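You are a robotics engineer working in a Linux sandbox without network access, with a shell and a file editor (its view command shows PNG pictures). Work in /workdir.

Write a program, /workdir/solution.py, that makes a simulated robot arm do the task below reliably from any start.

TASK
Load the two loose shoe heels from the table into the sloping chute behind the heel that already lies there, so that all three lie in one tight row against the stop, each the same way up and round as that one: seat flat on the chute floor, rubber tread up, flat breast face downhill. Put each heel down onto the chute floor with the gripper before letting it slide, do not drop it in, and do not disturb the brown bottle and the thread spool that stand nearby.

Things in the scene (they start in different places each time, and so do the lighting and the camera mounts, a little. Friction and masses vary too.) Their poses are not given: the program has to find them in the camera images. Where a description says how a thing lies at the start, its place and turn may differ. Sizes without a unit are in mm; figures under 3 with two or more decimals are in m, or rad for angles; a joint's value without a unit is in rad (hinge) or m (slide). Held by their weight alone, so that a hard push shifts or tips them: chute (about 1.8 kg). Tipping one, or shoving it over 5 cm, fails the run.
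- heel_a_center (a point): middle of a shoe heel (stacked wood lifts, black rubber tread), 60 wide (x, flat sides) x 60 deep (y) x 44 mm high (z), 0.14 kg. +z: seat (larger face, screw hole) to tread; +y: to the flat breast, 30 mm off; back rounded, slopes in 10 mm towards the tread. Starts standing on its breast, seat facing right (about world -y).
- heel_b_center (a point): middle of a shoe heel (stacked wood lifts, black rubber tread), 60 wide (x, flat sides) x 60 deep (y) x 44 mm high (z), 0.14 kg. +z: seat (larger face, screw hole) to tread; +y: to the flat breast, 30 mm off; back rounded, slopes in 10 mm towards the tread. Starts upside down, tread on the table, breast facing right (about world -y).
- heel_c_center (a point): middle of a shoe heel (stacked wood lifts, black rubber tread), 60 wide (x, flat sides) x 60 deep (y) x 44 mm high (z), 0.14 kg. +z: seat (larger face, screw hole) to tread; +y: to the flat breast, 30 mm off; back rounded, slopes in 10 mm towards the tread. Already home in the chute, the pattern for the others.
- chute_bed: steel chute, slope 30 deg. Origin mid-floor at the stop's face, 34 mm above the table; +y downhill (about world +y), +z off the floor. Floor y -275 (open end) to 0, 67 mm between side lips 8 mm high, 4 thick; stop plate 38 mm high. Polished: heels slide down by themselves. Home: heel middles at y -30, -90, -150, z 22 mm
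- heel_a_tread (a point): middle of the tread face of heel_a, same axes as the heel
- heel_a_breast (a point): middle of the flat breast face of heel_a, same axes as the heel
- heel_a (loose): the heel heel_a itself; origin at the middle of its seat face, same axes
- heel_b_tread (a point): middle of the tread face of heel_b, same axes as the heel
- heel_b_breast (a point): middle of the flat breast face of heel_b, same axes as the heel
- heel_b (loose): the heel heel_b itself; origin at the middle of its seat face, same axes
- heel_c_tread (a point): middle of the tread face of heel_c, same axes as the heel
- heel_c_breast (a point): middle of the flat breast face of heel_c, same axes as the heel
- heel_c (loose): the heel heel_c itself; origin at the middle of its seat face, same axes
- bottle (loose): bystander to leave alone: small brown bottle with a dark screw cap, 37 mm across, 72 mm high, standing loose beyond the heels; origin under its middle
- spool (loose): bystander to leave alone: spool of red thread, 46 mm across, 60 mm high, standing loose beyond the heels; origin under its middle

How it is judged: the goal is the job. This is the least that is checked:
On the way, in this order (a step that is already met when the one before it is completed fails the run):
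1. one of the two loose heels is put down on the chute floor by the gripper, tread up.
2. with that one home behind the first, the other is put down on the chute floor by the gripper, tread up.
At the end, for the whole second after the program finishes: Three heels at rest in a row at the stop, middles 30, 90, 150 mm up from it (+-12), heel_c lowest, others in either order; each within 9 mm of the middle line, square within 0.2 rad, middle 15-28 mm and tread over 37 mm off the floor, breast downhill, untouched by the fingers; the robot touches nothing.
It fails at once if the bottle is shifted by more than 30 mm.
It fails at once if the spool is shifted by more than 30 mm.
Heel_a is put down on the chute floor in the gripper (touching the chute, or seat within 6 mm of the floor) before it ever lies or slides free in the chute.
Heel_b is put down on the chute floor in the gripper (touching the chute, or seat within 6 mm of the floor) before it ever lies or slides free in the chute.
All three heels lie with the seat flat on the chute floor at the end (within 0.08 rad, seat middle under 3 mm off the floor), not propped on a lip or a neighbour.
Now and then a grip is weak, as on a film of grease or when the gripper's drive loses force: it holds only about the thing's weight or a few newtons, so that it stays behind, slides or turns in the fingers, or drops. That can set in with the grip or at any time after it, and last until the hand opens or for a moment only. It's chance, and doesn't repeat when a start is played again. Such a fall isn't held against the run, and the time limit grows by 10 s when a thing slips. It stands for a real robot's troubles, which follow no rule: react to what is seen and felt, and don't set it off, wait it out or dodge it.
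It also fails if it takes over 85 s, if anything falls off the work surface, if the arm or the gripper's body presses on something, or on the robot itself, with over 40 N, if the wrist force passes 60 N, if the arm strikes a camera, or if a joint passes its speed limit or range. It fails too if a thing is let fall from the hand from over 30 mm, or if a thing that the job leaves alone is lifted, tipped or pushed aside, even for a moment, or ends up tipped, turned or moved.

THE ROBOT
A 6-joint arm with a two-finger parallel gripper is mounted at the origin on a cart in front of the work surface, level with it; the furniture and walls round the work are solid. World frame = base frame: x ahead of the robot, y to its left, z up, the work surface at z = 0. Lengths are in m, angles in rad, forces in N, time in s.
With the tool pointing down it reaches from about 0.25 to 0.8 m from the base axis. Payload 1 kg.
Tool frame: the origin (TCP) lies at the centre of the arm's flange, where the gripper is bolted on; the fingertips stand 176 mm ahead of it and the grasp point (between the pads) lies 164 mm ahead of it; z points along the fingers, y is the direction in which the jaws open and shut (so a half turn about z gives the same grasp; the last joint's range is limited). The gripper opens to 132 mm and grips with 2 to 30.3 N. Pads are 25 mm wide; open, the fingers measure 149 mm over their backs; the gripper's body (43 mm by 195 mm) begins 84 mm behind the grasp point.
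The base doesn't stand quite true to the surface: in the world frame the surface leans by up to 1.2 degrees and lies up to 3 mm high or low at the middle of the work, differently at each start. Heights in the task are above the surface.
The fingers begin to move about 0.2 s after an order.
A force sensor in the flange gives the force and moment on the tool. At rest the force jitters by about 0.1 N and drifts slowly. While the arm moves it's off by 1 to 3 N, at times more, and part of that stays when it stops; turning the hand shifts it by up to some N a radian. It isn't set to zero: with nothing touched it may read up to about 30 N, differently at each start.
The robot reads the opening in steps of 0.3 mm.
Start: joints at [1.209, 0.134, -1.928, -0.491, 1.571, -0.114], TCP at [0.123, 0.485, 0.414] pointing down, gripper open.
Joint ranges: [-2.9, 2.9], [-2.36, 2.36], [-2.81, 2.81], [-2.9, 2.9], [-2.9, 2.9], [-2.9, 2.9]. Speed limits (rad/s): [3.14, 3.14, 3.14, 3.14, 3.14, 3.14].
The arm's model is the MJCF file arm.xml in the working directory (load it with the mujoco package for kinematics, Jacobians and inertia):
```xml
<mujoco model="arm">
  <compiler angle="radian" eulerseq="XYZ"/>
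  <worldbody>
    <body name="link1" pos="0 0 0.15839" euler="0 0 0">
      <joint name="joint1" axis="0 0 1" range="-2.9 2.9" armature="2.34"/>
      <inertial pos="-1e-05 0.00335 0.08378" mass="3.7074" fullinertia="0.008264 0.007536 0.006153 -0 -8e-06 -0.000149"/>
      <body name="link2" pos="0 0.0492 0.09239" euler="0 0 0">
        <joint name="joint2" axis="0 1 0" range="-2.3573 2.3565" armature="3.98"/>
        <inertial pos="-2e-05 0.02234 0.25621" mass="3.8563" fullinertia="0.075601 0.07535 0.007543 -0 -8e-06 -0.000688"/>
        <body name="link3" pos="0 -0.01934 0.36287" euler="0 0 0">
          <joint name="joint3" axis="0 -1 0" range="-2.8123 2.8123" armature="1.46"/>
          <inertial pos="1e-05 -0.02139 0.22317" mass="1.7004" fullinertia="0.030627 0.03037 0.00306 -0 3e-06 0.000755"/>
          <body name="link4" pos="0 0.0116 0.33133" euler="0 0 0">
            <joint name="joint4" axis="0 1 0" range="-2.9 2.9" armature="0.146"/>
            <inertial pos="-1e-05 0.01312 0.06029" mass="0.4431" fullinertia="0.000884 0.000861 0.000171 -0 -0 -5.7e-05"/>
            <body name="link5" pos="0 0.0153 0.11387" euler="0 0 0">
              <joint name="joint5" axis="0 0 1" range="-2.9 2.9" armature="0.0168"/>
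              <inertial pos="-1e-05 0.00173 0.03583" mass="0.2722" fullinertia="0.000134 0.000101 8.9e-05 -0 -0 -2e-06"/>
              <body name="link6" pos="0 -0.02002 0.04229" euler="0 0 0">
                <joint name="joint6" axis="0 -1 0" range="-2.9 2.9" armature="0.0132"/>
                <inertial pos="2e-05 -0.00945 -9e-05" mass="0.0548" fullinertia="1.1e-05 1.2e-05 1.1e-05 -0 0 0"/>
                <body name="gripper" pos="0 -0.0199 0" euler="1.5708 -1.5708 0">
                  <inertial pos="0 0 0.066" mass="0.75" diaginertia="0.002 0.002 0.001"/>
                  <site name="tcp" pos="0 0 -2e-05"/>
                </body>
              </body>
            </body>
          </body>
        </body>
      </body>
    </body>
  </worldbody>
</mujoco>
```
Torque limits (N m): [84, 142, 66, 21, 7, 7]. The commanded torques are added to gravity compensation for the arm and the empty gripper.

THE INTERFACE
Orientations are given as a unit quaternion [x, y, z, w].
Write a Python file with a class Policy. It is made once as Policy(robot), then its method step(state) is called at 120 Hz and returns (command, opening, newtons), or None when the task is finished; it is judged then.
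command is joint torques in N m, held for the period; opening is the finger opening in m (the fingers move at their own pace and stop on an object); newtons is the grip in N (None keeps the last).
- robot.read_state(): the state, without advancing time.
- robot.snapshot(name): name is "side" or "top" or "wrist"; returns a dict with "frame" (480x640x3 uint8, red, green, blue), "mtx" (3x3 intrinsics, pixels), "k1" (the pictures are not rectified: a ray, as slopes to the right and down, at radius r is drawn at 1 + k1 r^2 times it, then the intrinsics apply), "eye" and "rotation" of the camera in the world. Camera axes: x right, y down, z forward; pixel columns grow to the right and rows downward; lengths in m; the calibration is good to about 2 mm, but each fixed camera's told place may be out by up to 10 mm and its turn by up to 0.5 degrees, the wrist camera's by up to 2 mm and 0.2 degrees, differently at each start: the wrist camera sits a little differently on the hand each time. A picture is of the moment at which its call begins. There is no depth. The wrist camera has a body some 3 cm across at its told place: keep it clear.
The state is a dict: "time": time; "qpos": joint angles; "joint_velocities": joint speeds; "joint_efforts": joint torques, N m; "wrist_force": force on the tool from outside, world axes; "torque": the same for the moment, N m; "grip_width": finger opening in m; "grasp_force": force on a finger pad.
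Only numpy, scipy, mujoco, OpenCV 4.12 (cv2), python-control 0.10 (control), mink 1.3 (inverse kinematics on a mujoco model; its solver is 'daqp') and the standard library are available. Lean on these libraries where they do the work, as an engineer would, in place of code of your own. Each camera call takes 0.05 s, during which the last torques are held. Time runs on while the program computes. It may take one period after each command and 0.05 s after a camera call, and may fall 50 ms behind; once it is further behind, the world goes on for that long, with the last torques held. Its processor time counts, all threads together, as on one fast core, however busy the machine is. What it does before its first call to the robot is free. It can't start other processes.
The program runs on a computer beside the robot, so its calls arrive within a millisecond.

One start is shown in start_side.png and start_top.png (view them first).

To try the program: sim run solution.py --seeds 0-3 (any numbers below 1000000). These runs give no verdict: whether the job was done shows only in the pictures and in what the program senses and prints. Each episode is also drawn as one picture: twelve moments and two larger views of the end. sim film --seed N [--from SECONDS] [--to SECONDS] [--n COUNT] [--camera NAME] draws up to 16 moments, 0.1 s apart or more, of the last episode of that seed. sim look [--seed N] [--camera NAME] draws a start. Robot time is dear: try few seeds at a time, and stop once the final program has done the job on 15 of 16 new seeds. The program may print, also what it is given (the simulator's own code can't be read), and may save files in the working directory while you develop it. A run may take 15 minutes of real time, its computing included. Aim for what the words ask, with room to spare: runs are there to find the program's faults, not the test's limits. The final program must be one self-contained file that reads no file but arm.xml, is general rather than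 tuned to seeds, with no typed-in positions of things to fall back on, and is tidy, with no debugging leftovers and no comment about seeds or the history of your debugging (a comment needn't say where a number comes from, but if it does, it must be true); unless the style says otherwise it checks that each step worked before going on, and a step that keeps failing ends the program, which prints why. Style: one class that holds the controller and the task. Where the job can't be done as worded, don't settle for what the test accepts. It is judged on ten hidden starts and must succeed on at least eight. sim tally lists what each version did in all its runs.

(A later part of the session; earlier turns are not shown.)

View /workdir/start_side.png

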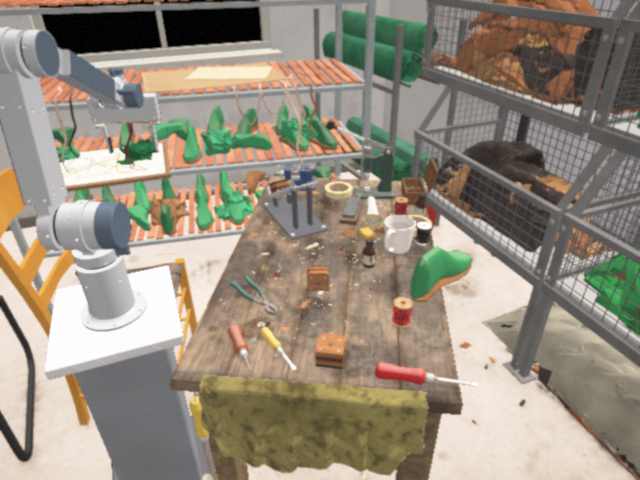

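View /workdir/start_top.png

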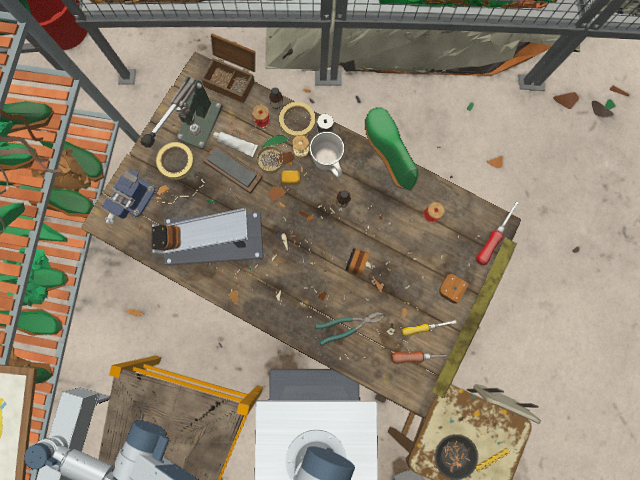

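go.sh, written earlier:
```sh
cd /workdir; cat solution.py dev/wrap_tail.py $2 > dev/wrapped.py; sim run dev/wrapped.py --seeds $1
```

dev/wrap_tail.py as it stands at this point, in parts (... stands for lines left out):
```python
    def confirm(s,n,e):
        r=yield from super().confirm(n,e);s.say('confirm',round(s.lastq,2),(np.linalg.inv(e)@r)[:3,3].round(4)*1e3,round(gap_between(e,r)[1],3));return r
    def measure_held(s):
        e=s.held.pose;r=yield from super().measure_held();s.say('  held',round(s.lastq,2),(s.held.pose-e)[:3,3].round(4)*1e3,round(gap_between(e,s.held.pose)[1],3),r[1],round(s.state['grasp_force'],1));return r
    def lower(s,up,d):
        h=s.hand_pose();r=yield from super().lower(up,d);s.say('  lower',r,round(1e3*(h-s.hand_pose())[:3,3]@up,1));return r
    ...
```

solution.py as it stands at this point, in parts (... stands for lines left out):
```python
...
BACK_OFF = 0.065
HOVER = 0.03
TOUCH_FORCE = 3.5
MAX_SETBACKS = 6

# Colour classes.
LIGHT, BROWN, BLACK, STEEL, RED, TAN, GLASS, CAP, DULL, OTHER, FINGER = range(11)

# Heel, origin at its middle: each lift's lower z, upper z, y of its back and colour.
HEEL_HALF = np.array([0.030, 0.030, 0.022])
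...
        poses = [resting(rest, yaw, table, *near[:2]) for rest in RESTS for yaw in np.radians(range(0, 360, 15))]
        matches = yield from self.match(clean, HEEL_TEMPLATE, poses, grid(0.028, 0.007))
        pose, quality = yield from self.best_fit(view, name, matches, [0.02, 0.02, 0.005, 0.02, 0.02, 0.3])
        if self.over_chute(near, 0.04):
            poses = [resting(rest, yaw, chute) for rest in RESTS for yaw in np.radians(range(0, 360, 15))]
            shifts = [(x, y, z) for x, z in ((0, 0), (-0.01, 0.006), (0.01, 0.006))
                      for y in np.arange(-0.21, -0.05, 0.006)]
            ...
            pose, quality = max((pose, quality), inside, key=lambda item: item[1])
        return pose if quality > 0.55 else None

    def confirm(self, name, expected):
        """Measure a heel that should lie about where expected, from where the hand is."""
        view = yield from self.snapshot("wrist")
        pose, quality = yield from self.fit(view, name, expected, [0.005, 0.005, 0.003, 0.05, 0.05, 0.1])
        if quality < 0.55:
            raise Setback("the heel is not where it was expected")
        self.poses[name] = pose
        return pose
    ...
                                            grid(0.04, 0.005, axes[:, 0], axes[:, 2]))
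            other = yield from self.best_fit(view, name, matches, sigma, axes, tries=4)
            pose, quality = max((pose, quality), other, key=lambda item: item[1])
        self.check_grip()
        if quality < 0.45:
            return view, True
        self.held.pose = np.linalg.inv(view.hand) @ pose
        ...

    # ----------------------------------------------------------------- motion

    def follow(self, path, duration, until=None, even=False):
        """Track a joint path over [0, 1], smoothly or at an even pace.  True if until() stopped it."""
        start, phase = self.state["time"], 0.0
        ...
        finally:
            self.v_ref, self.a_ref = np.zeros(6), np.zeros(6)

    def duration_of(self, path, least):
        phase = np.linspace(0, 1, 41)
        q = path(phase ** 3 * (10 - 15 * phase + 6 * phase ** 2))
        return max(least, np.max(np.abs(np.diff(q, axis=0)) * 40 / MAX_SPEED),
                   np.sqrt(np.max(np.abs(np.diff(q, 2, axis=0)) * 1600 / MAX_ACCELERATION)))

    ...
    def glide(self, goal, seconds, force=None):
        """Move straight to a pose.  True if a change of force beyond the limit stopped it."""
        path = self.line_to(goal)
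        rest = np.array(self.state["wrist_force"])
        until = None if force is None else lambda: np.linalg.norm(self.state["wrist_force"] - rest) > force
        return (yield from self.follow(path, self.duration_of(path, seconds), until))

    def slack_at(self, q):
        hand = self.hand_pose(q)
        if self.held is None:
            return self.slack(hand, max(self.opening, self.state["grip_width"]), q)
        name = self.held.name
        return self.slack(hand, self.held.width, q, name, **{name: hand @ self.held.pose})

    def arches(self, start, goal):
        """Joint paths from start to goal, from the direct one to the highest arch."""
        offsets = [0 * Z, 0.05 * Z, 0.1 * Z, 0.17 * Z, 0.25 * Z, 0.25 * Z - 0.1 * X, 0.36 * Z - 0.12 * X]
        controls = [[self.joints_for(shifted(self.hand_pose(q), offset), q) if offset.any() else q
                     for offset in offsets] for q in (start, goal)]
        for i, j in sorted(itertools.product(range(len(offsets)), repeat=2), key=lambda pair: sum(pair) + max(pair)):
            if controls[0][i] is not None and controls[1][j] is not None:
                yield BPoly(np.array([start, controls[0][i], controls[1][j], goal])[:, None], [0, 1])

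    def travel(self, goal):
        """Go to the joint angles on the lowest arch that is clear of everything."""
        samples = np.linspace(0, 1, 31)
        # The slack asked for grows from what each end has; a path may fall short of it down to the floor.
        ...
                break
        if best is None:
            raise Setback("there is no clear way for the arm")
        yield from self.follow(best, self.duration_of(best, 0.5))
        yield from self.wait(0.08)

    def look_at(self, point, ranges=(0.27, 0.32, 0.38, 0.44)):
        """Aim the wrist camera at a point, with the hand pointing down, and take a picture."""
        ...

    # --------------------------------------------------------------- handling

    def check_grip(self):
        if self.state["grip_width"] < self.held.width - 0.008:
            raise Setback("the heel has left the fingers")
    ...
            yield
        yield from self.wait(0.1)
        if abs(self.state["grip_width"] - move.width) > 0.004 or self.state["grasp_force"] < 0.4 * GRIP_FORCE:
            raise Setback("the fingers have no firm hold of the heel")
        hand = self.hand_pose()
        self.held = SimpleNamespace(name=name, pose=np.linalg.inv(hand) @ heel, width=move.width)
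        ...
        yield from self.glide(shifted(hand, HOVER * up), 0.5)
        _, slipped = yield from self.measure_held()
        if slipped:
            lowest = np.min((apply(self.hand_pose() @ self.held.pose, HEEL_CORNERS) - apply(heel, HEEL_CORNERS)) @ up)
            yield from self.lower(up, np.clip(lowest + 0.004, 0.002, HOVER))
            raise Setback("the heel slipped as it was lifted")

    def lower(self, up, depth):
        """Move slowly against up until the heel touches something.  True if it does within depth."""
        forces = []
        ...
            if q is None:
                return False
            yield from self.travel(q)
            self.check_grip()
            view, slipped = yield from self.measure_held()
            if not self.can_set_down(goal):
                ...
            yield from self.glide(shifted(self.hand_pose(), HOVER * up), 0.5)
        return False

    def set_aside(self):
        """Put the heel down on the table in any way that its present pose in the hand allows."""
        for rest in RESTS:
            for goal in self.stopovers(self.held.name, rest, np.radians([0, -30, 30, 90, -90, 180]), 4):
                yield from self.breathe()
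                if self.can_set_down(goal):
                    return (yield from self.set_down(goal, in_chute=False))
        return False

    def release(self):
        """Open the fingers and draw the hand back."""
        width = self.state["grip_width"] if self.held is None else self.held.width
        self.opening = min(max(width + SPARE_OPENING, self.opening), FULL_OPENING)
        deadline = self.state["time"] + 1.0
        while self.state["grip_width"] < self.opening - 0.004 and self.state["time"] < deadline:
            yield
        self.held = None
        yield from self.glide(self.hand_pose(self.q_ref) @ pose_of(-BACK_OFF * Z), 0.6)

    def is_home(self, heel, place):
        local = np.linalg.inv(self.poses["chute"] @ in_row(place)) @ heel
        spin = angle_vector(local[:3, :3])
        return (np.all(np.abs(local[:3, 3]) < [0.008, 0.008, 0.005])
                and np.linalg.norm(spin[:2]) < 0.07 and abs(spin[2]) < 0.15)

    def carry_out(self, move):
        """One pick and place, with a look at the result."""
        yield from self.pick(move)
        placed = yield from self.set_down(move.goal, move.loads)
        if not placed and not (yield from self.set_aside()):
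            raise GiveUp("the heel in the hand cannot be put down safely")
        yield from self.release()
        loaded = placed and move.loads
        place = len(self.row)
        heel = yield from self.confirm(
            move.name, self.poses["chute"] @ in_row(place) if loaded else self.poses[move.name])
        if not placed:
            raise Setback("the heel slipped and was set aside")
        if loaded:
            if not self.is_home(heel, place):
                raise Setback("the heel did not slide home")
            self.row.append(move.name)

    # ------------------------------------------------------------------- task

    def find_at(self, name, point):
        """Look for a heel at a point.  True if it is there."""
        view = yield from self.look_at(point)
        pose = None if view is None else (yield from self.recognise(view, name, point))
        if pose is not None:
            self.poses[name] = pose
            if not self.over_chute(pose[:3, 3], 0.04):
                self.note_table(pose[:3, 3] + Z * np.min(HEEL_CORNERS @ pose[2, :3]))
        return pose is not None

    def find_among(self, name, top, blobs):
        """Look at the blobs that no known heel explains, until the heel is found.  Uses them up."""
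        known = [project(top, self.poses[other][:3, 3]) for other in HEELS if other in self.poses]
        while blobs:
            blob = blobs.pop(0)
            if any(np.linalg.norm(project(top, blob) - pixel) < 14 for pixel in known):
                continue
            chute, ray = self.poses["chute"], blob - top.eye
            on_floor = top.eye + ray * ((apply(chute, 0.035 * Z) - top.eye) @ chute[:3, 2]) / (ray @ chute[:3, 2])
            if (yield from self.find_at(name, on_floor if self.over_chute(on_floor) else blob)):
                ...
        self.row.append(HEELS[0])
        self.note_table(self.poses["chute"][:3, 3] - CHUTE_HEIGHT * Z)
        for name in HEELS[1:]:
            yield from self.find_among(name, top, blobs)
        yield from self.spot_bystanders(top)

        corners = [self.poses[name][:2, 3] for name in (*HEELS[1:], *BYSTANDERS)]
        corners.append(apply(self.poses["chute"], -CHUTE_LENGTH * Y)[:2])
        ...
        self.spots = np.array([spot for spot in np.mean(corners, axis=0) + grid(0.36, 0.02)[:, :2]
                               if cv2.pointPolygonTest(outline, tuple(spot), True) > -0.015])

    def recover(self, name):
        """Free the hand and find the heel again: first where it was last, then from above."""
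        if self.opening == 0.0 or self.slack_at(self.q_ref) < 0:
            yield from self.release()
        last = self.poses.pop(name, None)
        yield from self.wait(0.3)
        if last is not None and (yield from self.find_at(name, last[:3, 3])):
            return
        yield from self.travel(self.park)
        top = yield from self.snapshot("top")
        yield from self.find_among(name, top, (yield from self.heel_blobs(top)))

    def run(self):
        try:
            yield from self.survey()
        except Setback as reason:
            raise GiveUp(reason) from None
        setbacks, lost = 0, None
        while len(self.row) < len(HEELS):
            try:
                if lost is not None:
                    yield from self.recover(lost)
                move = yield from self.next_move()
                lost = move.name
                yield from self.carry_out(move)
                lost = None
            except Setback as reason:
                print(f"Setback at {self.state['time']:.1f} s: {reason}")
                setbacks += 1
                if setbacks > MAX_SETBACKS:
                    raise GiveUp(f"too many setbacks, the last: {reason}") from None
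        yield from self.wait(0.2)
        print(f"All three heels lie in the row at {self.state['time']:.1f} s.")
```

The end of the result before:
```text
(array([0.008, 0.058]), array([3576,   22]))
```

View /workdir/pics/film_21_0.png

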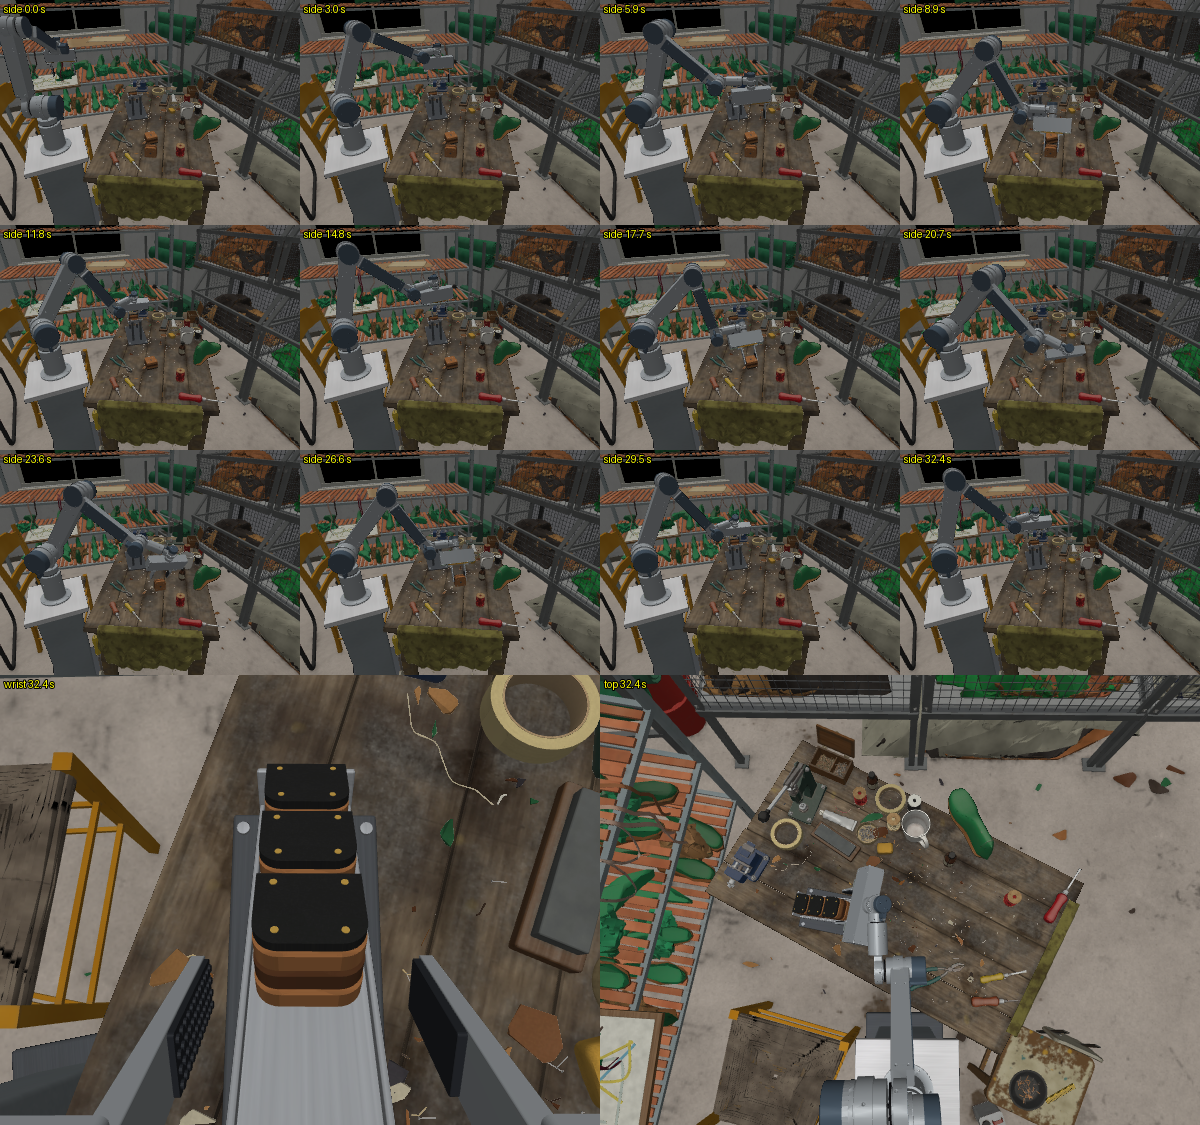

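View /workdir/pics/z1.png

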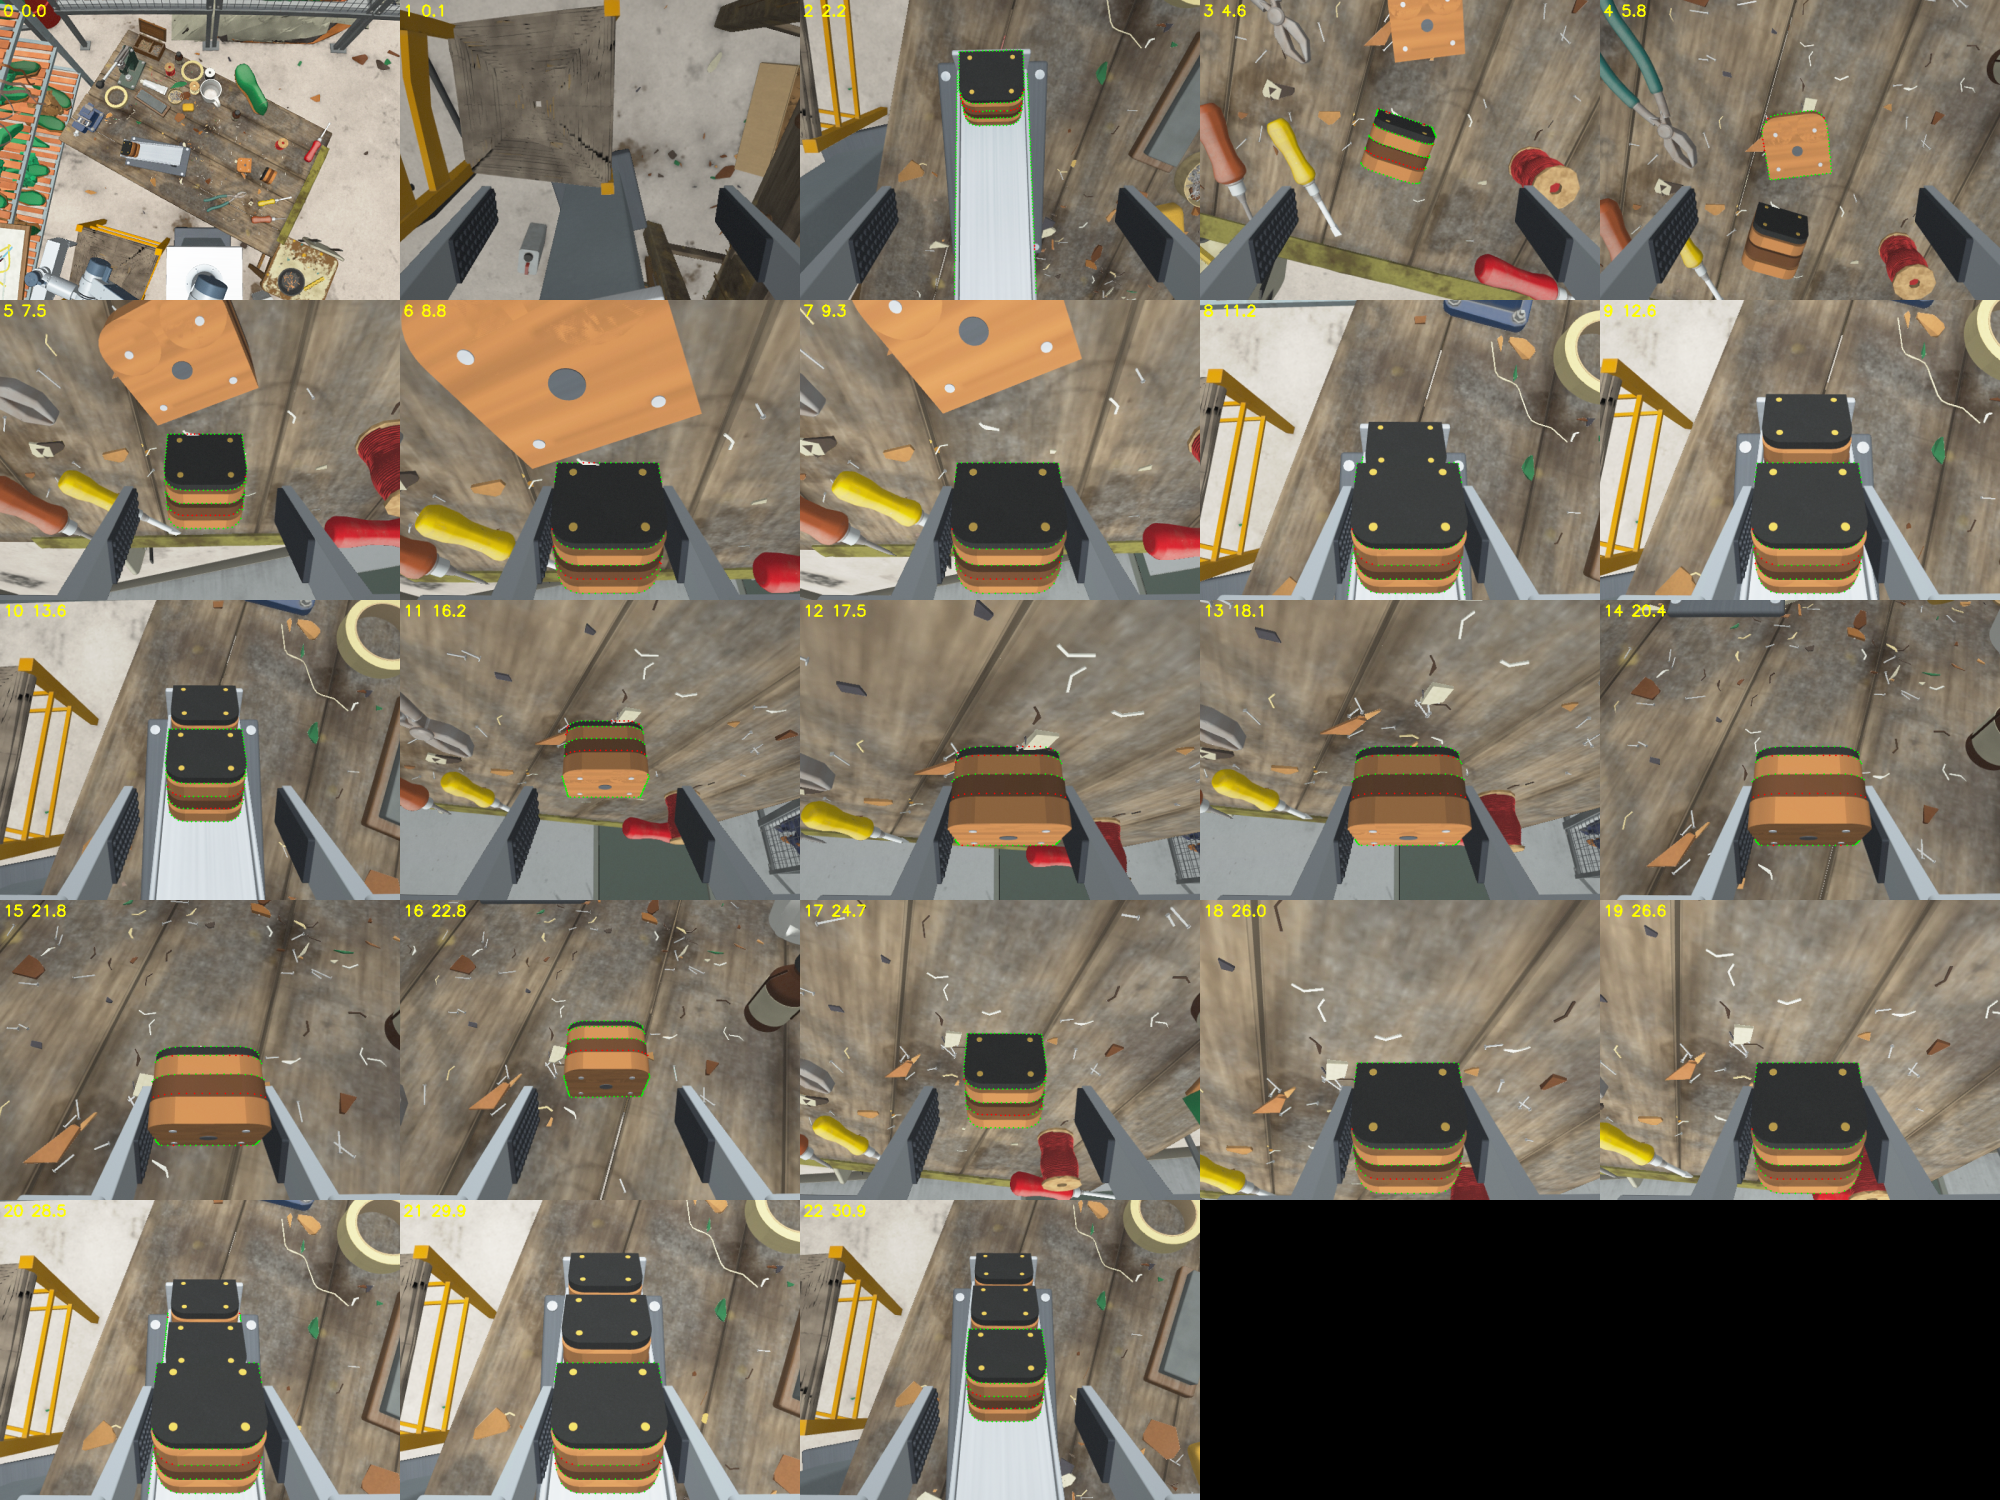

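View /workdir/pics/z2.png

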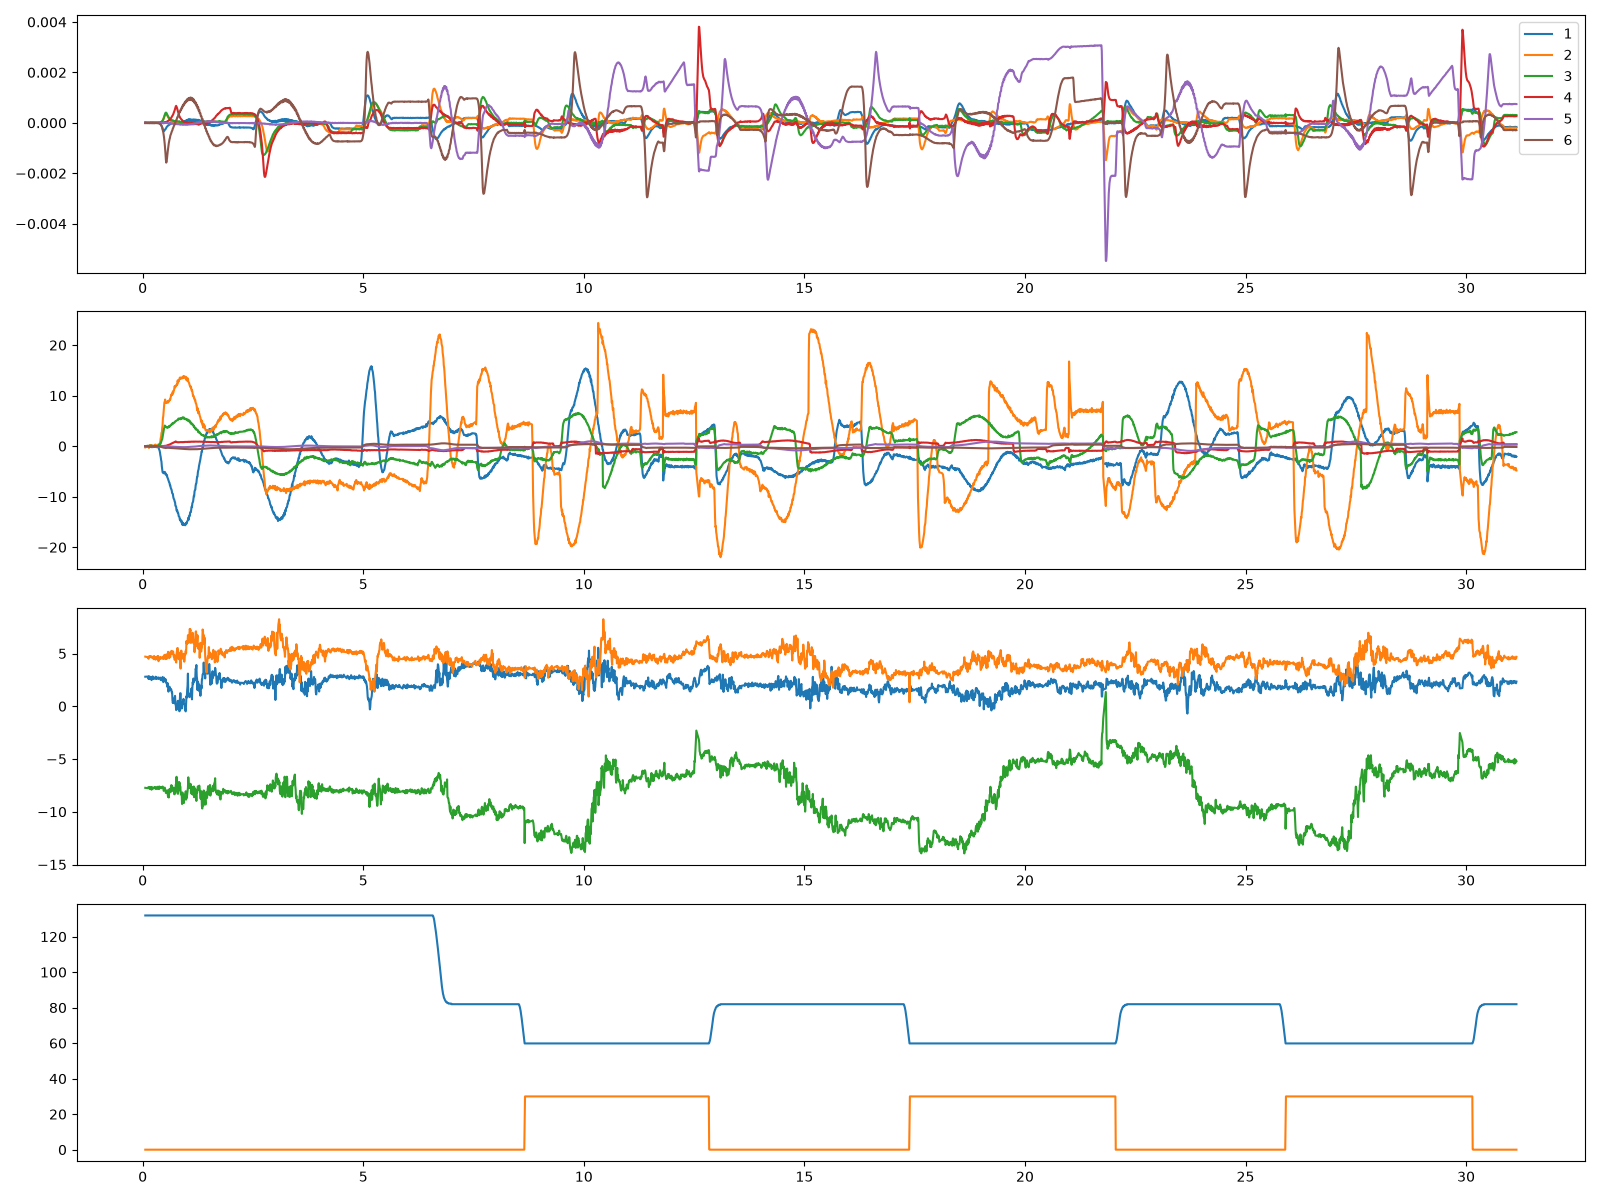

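```bash
cd /workdir; python - <<'E'
s=open('solution.py').read()
def between(a,b,new):
    global s
    i=s.index(a);j=s.index(b,i);s=s[:i]+new+s[j:]
def rep(a,b):
    global s
    assert s.count(a)==1,a
    s=s.replace(a,b)
between("    def follow(","    def duration_of(",'''    def follow(self, path, duration, until=None, even=False, braking=PERIOD):
        """Track a joint path over [0, 1], smoothly or at an even pace.  True if until() stopped it."""
        phase, pace, stopping = 0.0, 1.0, False
        clock = self.state["time"] - PERIOD
        while phase < 1 and pace > 0:
            phase = min(1.0, phase + pace * (self.state["time"] - clock) / duration)
            clock = self.state["time"]
            if even:
                s, rate, surge = phase, 1.0, 0.0
            else:
                s = smooth(phase)
                rate, surge = 30 * (phase * (1 - phase)) ** 2, 60 * phase * (1 - phase) * (1 - 2 * phase)
            self.q_ref = path(s)
            self.v_ref = path(s, 1) * rate * pace / duration
            self.a_ref = (path(s, 2) * rate ** 2 + path(s, 1) * surge) * (pace / duration) ** 2
            yield
            stopping = stopping or (until is not None and until())
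            pace -= stopping * PERIOD / braking
        self.v_ref, self.a_ref = np.zeros(6), np.zeros(6)
        if stopping:
            self.q_ref = np.array(self.state["qpos"])
        yield from self.wait(0.06)
        return stopping

''')
rep("""        phase = np.linspace(0, 1, 41)
        q = path(phase ** 3 * (10 - 15 * phase + 6 * phase ** 2))
""","""        q = path(smooth(np.linspace(0, 1, 41)))
""")
rep("def grid(","""def smooth(phase):
    return phase ** 3 * (10 - 15 * phase + 6 * phase ** 2)


def grid(""")
rep("""        yield from self.follow(best, self.duration_of(best, 0.5))
        yield from self.wait(0.08)
""","""        rest = np.array(self.state["wrist_force"])

        def struck():
            return np.linalg.norm(self.state["wrist_force"] - rest) > 22

        def escaping():
            return self.held is not None and self.state["grip_width"] < self.held.width - 0.005

        duration = self.duration_of(best, 0.5) * (1.0 if self.held is None else 1.25)
        if (yield from self.follow(best, duration, lambda: struck() or escaping(), braking=0.18)):
            raise Setback("the heel has left the fingers" if escaping() else "the hand struck something")

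    def rise(self):
        \"\"\"Move the hand a little up and away from whatever it was working at.\"\"\"
        hand = self.hand_pose(self.q_ref)
        floor = min(0.0, self.slack_at(self.q_ref)) - 0.002
        for offset in (0.05 * (Z - hand[:3, 2]), 0.08 * Z, -BACK_OFF * hand[:3, 2]):
            knots = [self.joints_for(shifted(hand, part * offset), self.q_ref) for part in (0.25, 0.5, 1.0)]
            if all(q is not None and self.slack_at(q) > floor for q in knots):
                yield from self.glide(shifted(hand, offset), 0.6)
                return
""")
between("        if self.over_chute(near, 0.04):\n","    def confirm(",'''        if 0 < quality < 0.75:
            leaning = yield from self.fit(view, name, pose, [0.02] * 3 + [0.3] * 3)
            if leaning[1] > quality + 0.1:
                pose, quality = leaning
        if self.over_chute(near, 0.04):
            # In the chute a heel may lie flat and askew, or lean on the row.
            poses = [resting(rest, yaw, chute) for rest in RESTS for yaw in np.radians(range(0, 360, 15))]
            poses += [resting("seat", yaw, chute) @ pose_of(0 * Z, turn(pitch * X))
                      for yaw in (0, np.pi) for pitch in np.radians(range(0, 360, 15))]
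            shifts = [(x, y, z) for x, z in ((0, 0), (-0.01, 0.006), (0.01, 0.006), (0, 0.012), (0, 0.024), (0, 0.04))
                      for y in np.arange(-0.21, -0.02, 0.006)]
            matches = yield from self.match(clean, HEEL_TEMPLATE, poses, shifts @ chute[:3, :3].T)
            inside = yield from self.best_fit(view, name, matches, [0.02] * 3 + [0.3] * 3, tries=12)
            pose, quality = max((pose, quality), inside, key=lambda item: item[1])
        return pose if quality > GOOD_FIT else None

''')
rep("""        if quality < 0.55:
            raise""","""        if quality < GOOD_FIT:
            raise""")
rep("MAX_SETBACKS = 6\n","MAX_SETBACKS = 6\n\n# Share of a thing's edge points that must be found in the picture.\nGOOD_FIT = 0.55\n")
between("    def check_grip(","    def pick(",'''    def holding(self):
        return self.held is not None and self.state["grip_width"] > self.held.width / 2

''')
rep("""        self.check_grip()
        if quality < 0.45:""","""        if not self.holding():
            raise Setback("the heel has left the fingers")
        if quality < 0.45:""")
rep("            self.check_grip()\n","")
rep("""            raise Setback("the fingers have no firm hold of the heel")""","""            yield from self.open_fingers(move.width)
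            raise Setback("the fingers have no firm hold of the heel")""")
between("            lowest = np.min(","    def lower(",'''            now, before = (np.min(apply(pose, HEEL_CORNERS) @ up) for pose in (self.hand_pose() @ self.held.pose, heel))
            yield from self.lower(up, np.clip(now - before + 0.004, 0.002, HOVER))
            yield from self.open_fingers(move.width)
            raise Setback("the heel slipped as it was lifted")

''')
between("    def set_aside(","    # ------------------------------------------------------------------- task",'''    def set_aside(self):
        """Put the heel on the table in any way that its present pose in the hand allows."""
        for _ in range(3):
            yield from self.measure_held()
            goals = (goal for rest in RESTS
                     for goal in self.stopovers(self.held.name, rest, np.radians([0, -30, 30, 90, -90, 180]), 4))
            for goal in goals:
                yield from self.breathe()
                if self.can_set_down(goal):
                    if (yield from self.set_down(goal, in_chute=False)):
                        yield from self.release()
                        return
                    break
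        raise GiveUp("the heel in the hand cannot be put down safely")

    def open_fingers(self, width):
        self.opening = width + SPARE_OPENING
        deadline = self.state["time"] + 1.0
        while self.state["grip_width"] < self.opening - 0.004 and self.state["time"] < deadline:
            yield
        self.held = None

    def release(self):
        """Let go of the heel and draw the hand back."""
        yield from self.open_fingers(self.held.width)
        yield from self.glide(self.hand_pose(self.q_ref) @ pose_of(-BACK_OFF * Z), 0.6)

    def check_row(self, names):
        """Look at the chute from above and measure these heels.  Gives those that are not home."""
        chute = self.poses["chute"]
        view = yield from self.look_at(apply(chute, [0, -0.08, 0.03]))
        if view is None:
            raise GiveUp("the row cannot be looked at")
        for place, name in enumerate(names):
            self.poses[name] = chute @ in_row(place)
        wrong = []
        for name in names:
            home = self.poses[name]
            pose, quality = yield from self.fit(view, name, home, [0.005, 0.005, 0.003, 0.05, 0.05, 0.1], chute[:3, :3])
            error = np.linalg.inv(home) @ pose
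            spin = angle_vector(error[:3, :3])
            if (quality < GOOD_FIT or np.any(np.abs(error[:3, 3]) > [0.008, 0.008, 0.005])
                    or np.linalg.norm(spin[:2]) > 0.07 or abs(spin[2]) > 0.15):
                wrong.append(name)
        return wrong

    def carry_out(self, move):
        """One pick and place, with a look at the result."""
        yield from self.pick(move)
        if not (yield from self.set_down(move.goal, move.loads)):
            raise Setback("the heel cannot be put down as it now sits in the hand")
        yield from self.release()
        if not move.loads:
            yield from self.confirm(move.name, self.poses[move.name])
            return
        wrong = yield from self.check_row(self.row + [move.name])
        if move.name in wrong:
            raise Setback("the heel did not slide home")
        self.row.append(move.name)
        if wrong and len(self.row) == len(HEELS):
            raise GiveUp("all heels are loaded, but one lower in the row does not seem to lie right")

''')
rep("""            if not self.over_chute(pose[:3, 3], 0.04):
                self.note_table(pose[:3, 3] + Z * np.min(HEEL_CORNERS @ pose[2, :3]))
""","")
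rep("""            yield from self.find_among(name, top, blobs)
        yield from self.spot_b""","""            yield from self.find_among(name, top, blobs)
            self.note_table(min(apply(self.poses[name], HEEL_CORNERS), key=lambda corner: corner[2]))
        yield from self.spot_b""")
rep("self.note_table(min(apply(self.poses[name], HEEL_CORNERS), key=lambda corner: corner[2]))","heel = self.poses[name]\n            self.note_table(heel[:3, 3] - Z * np.abs(np.round(heel[2, :3])) @ HEEL_HALF * Z)".replace("Z * np.abs(np.round(heel[2, :3])) @ HEEL_HALF * Z","Z * (np.abs(np.round(heel[2, :3])) @ HEEL_HALF)"))
between("    def recover(","    def run(",'''    def recover(self, name):
        """Free the hand and find the heel again: where it was last if it cannot have gone far, else from above."""
        yield from self.wait(0.3)
        if self.holding():
            yield from self.set_aside()
        last = self.poses.pop(name, None)
        if self.held is not None:
            fell_from = apply(self.hand_pose(), GRASP_DEPTH * Z)
            if last is not None and np.linalg.norm(fell_from - last[:3, 3]) > 2 * HOVER:
                last = None
            yield from self.open_fingers(self.held.width)
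        yield from self.rise()
        loose = [other for other in HEELS if other not in self.row]
        if last is not None:
            yield from self.find_at(name, last[:3, 3])
        if any(other not in self.poses for other in loose):
            yield from self.travel(self.park)
            top = yield from self.snapshot("top")
            blobs = yield from self.heel_blobs(top)
            # A falling heel may have moved the other one.
            for other in loose:
                self.poses.pop(other, None)
            for other in loose:
                yield from self.find_among(other, top, blobs)

''')
rep("        yield from self.wait(0.2)\n        print","        print")
open('solution.py','w').write(s)
s=open('dev/wrap_tail.py').read()
s+='''    def check_row(s,names):
        n=len(s.fits);r=yield from super().check_row(names)
        s.say('ROW',r,[(round(float(f[4]),2),((np.linalg.inv(f[2])@f[3])[:3,3]*1e3).round(1).tolist(),round(float(gap_between(f[2],f[3])[1]),3)) for f in s.fits[n:]]);return r
'''
s=s.replace("s.say('  held'","(r[1] or s.lastq<.72 or gap_between(e,s.held.pose)[0]>.002) and s.say('  held'")
open('dev/wrap_tail.py','w').write(s)
E
bash dev/go.sh 1-5
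```

```text
seed 1: ran (36.72 s)
  peaks (forces smoothed over 0.04 s; joint_speed as a share of its limit): {'wrist_N': 3.56, 'joint_speed': 0.63}
  printed:
      2.2 chute 0.98 [-0.5577  0.0026 -0.237 ] [-0.5128  0.0046  0.1879]
      5.1 recog heel1 (array([ 0.4808, -0.3036,  0.0314]), array([-0., -1., -0.])) [0.73, 0.72, 0.54, 0.54, 0.4]
      6.5 recog heel2 (array([ 0.4574, -0.1154,  0.0236]), array([-0.,  0., -1.])) [0.81, 0.44, 0.33, 0.32, 0.3]
      6.6 MOVE heel1 L 30/31A
      8.1 confirm 0.87 [-0.  -0.3  0.8] 0.01
     12.3 chute 0.85 [ 0.0593  0.     -0.1799] [-0.5127  0.0045  0.1877]
     13.7   lower True 10.3
     16.0 ROW [] [(0.85, [0.3, 0.4, 0.3], 0.022), (0.91, [0.3, 0.2, 1.2], 0.01)]
     16.1 MOVE heel2 [ 0.49 -0.14] 45/45A
     17.8 confirm 0.84 [-0.4 -1.3 -0.2] 0.003
     19.3   held 0.18 [ 0.3 -1.3 -0.4] 0.008 False 30.0
     22.6   held 0.26 [ 0.9 -0.4 -2.8] 0.029 False 30.0
     23.8   lower True 8.0
     24.0   held 0.27 [ 0. -0. -0.] 0.004 False 30.0
     25.1 confirm 0.64 [0.6 3.  0.3] 0.017
     25.1 MOVE heel2 L 29/31A
     27.2 confirm 0.84 [0.1 1.  0.7] 0.018
     31.8 chute 0.91 [ 0.162  -0.     -0.1275] [-0.5128  0.0044  0.1875]
     33.1   lower True 9.9
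     35.4 ROW [] [(0.8, [0.4, 0.4, 0.2], 0.021), (0.91, [0.4, 0.4, 1.2], 0.014), (0.97, [0.5, 0.6, 1.3], 0.008)]
    All three heels lie in the row at 35.4 s.
    dev/data/run_17992245178_557.pkl
seed 2: ran (41.22 s)
  peaks (forces smoothed over 0.04 s; joint_speed as a share of its limit): {'wrist_N': 2.48, 'joint_speed': 0.76}
  printed:
      2.5 chute 0.98 [ 0.1209  0.004  -0.2257] [-0.506  -0.0019 -0.1646]
      4.9 recog heel1 (array([ 0.455 , -0.3027,  0.0157]), array([ 0., -0., -1.])) [0.97, 0.37, 0.36, 0.27, 0.13]
      6.6 recog heel2 (array([ 0.5366, -0.1091,  0.0274]), array([ 0., -1.,  0.])) [0.83, 0.58, 0.52, 0.49, 0.37]
      6.8 MOVE heel1 [ 0.49 -0.26] 40/51A
      8.1 confirm 0.84 [-0.1 -0.5 -1.1] 0.02
     14.3   lower True 12.1
     15.5 confirm 0.83 [ 0.2 -0.4 -0.4] 0.01
     15.5 MOVE heel1 L 29/31A
     17.7 confirm 0.95 [-0.1 -0.  -0.2] 0.021
     22.2 chute 0.0 [0. 0. 0.] [-0.506  -0.0019 -0.1646]
     23.6   lower True 11.4
     25.9 ROW ['heel0'] [(0.53, [-0.3, 4.1, -1.6], 0.122), (0.89, [0.6, 0.4, 0.9], 0.005)]
     25.9 MOVE heel2 L 29/31B
     29.6 confirm 0.82 [-1.3 -1.   0.5] 0.012
     31.1   held 0.16 [0.1 0.1 1.2] 0.006 False 30.0
     31.9   held 0.2 [ 0.1  0.  -0.1] 0.001 False 30.0
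     34.3   held 0.32 [ 10.4  -0.3 -10.7] 0.146 True 30.0
     35.8   held 0.14 [-6.3 -1.7  5. ] 0.123 True 30.0
     37.3   held 0.17 [-4.5  2.3  6. ] 0.043 True 30.0
     38.7   held 0.34 [ 8.1 -2.2 -8.9] 0.109 True 30.0
    Setback at 38.7 s: the heel cannot be put down as it now sits in the hand
     39.2   held 0.42 [ 6.3  0.6 -5.5] 0.118 True 30.0
     39.6   held 0.42 [-1.8  0.5  1.7] 0.03 False 30.0
     39.9   held 0.15 [-3.9  2.2  3.7] 0.07 False 30.0
    Giving up at 39.9 s: the heel in the hand cannot be put down safely
    dev/data/run_17992245238_205.pkl
seed 3: ran (73.33 s)
  peaks (forces smoothed over 0.04 s; joint_speed as a share of its limit): {'wrist_N': 4.66, 'joint_speed': 0.76}
  printed:
      2.3 chute 0.94 [ 0.5531  0.0036 -0.2921] [-0.5108 -0.005   0.0266]
      4.2 recog heel1 (array([ 0.4906, -0.0315,  0.0184]), array([ 0., -0., -1.])) [1.0, 0.99, 0.52, 0.49, 0.48]
      5.9 recog heel2 (array([ 0.5353, -0.3335,  0.0265]), array([ 0., -1.,  0.])) [0.76, 0.59, 0.46, 0.45, 0.35]
      6.0 MOVE heel2 L 30/31A
      7.5 confirm 0.85 [0.9 1.5 0.3] 0.004
     11.7 chute 0.86 [ 0.1292 -0.      0.1327] [-0.5108 -0.005   0.0266]
     13.0   lower True 10.3
     15.3 ROW [] [(0.74, [-0.3, 0.3, 0.8], 0.019), (0.86, [0.2, 0.1, 1.5], 0.015)]
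     15.7 MOVE heel1 [ 0.5  -0.13] 0/0A
     17.3 confirm 1.0 [ 0.6 -0.3  0. ] 0.023
     18.7   held 0.7 [0.1 0.  0.1] 0.004 False 19.5
     19.3   held 0.67 [-1.2 -0.9  4.8] 0.16 True 30.0
     21.1   lower True 24.7
    Setback at 21.4 s: the heel slipped as it was lifted
     23.8 recog heel1 (array([ 0.4906, -0.0318,  0.0182]), array([ 0., -0., -1.])) [0.97, 0.53, 0.42, 0.39, 0.3]
     24.1 MOVE heel1 [ 0.5  -0.13] 1/0A
     24.9 confirm 0.99 [ 0.5 -0.2 -0. ] 0.02
     29.6   lower True 12.6
     30.8 confirm 0.95 [-0.1  0.2  0.5] 0.016
     30.8 MOVE heel1 [ 0.5  -0.13] 44/45A
     32.2 confirm 0.84 [ 0.1 -0.4  0.7] 0.008
     38.4   lower True 11.8
     39.6 confirm 0.83 [-0.3 -0.  -0.3] 0.01
     39.6 MOVE heel1 L 29/31A
     41.4 confirm 0.83 [0.1 1.8 1.1] 0.015
     45.8 chute 0.42 [ 1.7522 -0.      0.0237] [-0.5108 -0.0055  0.0256]
     46.6   lower True 3.1
     48.5 chute 0.5 [ 1.8328 -0.     -0.1391] [-0.5107 -0.0054  0.0258]
     49.3   lower True 2.8
     51.0 chute 0.47 [ 1.7609 -0.     -0.0055] [-0.5108 -0.0055  0.0256]
     51.9   lower True 2.9
     53.4 chute 0.38 [ 1.6725 -0.      0.1176] [-0.5108 -0.0056  0.0255]
     54.2   lower True 2.9
    Setback at 54.9 s: the heel cannot be put down as it now sits in the hand
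     59.3   lower True 13.3
     62.7 recog heel1 (array([ 0.4996, -0.1282,  0.0255]), array([ 0., -1.,  0.])) [0.78, 0.74, 0.49, 0.48, 0.42]
     62.8 MOVE heel1 L 30/31A
     64.0 confirm 0.85 [-0.   0.1  0.4] 0.011
     68.3 chute 0.36 [ 1.6562 -0.      0.0713] [-0.5108 -0.0055  0.0256]
     69.7   lower True 10.6
     72.0 ROW [] [(0.8, [1.4, -1.3, 0.5], 0.04), (0.82, [-0.1, -0.9, 0.6], 0.037), (0.95, [-0.7, -1.0, -0.0], 0.036)]
    All three heels lie in the row at 72.0 s.
    dev/data/run_17992246115_2312.pkl
seed 4: ran (39.82 s)
  peaks (forces smoothed over 0.04 s; joint_speed as a share of its limit): {'wrist_N': 2.12, 'joint_speed': 0.61}
  printed:
      2.4 chute 0.99 [-0.4521 -0.0002 -0.1447] [-0.5245  0.0038 -0.1604]
      5.4 recog heel1 (array([ 0.4408, -0.4019,  0.0255]), array([-0.,  0., -1.])) [0.89, 0.86, 0.55, 0.48, 0.42]
      7.3 recog heel2 (array([ 0.5635, -0.085 ,  0.0314]), array([-0., -1., -0.])) [0.81, 0.54, 0.52, 0.47, 0.43]
      7.5 MOVE heel2 L 20/40A
      8.6 confirm 0.83 [ 0.1  0.2 -0.5] 0.01
     10.2   held 0.25 [-6.5 -0.8 34.3] 0.854 True 30.0
     13.8   held 0.16 [  6.6   1.3 -34.4] 0.859 True 30.0
     15.6 chute 0.0 [ 0.  0. -0.] [-0.5245  0.0038 -0.1604]
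     16.8   lower True 9.0
     19.3 ROW [] [(0.79, [0.4, -0.0, 0.2], 0.02), (0.8, [-0.1, -0.1, 0.8], 0.01)]
     19.4 MOVE heel1 [ 0.55 -0.18] 45/45A
     21.4 confirm 0.87 [ 0.4  1.2 -0.3] 0.005
     22.8   held 0.72 [-0.   0.   0.2] 0.006 False 30.0
     23.4   held 0.71 [-0.  -0.1  0. ] 0.002 False 30.0
     26.3   held 0.71 [-0.1 -0.  -0.1] 0.001 False 30.0
     27.6   lower True 10.3
     27.7   held 0.69 [-0.1  0.   0.1] 0.001 False 30.0
     28.7 confirm 0.85 [ 0.1  0.1 -0.2] 0.009
     28.8 MOVE heel1 L 25/35A
     30.5 confirm 0.84 [ 0.   1.9 -1.5] 0.016
     34.7 chute 0.62 [0.106  0.     0.4706] [-0.5249  0.0034 -0.161 ]
     36.0   lower True 9.9
     38.5 ROW [] [(0.79, [0.4, -0.0, 0.2], 0.019), (0.75, [-0.0, 0.5, 0.4], 0.028), (0.95, [0.0, 0.2, 0.3], 0.008)]
    All three heels lie in the row at 38.5 s.
    dev/data/run_17992245246_6027.pkl
seed 5: ran (52.68 s)
  peaks (forces smoothed over 0.04 s; joint_speed as a share of its limit): {'wrist_N': 2.47, 'joint_speed': 0.65}
  printed:
      2.4 chute 0.97 [-0.0823  0.0022 -0.1437] [-0.5086  0.0002 -0.0856]
      4.9 recog heel1 (array([ 0.5293, -0.3204,  0.0141]), array([-0., -0., -1.])) [0.99, 0.99, 0.39, 0.38, 0.35]
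      6.1 recog heel2 (array([ 0.523 , -0.2175,  0.0243]), array([-0., -1.,  0.])) [0.79, 0.56, 0.49, 0.4, 0.35]
      6.3 MOVE heel2 L 29/31A
      7.4 confirm 0.8 [ 1.1  1.3 -1.1] 0.012
      8.8   held 0.66 [-0.1  0.6  0. ] 0.002 False 30.0
      9.6   held 0.18 [-2.2 -0.8  5.8] 0.088 True 30.0
     11.7   lower False 28.7
    Setback at 12.0 s: the heel slipped as it was lifted
     14.5 recog heel2 (array([ 0.5234, -0.2179,  0.0245]), array([ 0., -1.,  0.])) [0.81, 0.5, 0.43, 0.36, 0.06]
     14.6 MOVE heel2 L 29/31A
     15.7 confirm 0.83 [ 1.4  1.4 -1. ] 0.012
     17.1   held 0.66 [-0.1  0.6 -0.2] 0.013 False 30.0
     18.0   held 0.16 [-2.3 -0.9  6.3] 0.097 True 30.0
     20.1   lower False 28.4
    Setback at 20.4 s: the heel slipped as it was lifted
     22.9 recog heel2 (array([ 0.5241, -0.2184,  0.0244]), array([-0., -1.,  0.])) [0.75, 0.53, 0.35, 0.29, 0.07]
     22.9 MOVE heel2 L 29/31A
     24.0 confirm 0.81 [ 1.3  1.4 -1. ] 0.01
     25.4   held 0.67 [-0.2  0.6 -0. ] 0.008 False 29.6
     26.3   held 0.16 [ 1.2 -0.   2. ] 0.074 False 29.4
     28.5 chute 0.91 [-0.2758  0.      0.3654] [-0.5088  0.0002 -0.0856]
     29.9   lower True 10.8
     32.1 ROW [] [(0.93, [-0.0, 0.4, 0.8], 0.002), (0.97, [0.0, 0.0, 1.1], 0.01)]
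     32.2 MOVE heel1 [ 0.52 -0.17] 45/46A
     33.9 confirm 0.86 [0.1 0.8 1. ] 0.021
     39.9   lower True 9.8
     41.1 confirm 0.85 [ 0.1 -0.1 -0.1] 0.008
     41.1 MOVE heel1 L 29/31A
     42.9 confirm 0.84 [-0.   3.3 -0.9] 0.015
     44.5   held 0.17 [-0.3  0.4  0.4] 0.001 False 14.0
     45.3   held 0.19 [3.7 0.  4.1] 0.002 False 30.0
     47.6 chute 0.98 [-0.1862  0.      0.5154] [-0.5089  0.0001 -0.0858]
     49.0   lower True 10.6
     51.4 ROW [] [(0.92, [0.0, 0.2, 1.0], 0.009), (0.98, [0.0, 0.2, 0.9], 0.019), (0.94, [0.1, 0.3, 0.3], 0.013)]
    All three heels lie in the row at 51.4 s.
    dev/data/run_17992246364_860.pkl
seed 1 drawn, picture: /workdir/pics/film_26_1.png
seed 2 drawn, picture: /workdir/pics/film_26_2.png
seed 3 drawn, picture: /workdir/pics/film_26_3.png
seed 4 drawn, picture: /workdir/pics/film_26_4.png
seed 5 drawn, picture: /workdir/pics/film_26_5.png
5 run
```

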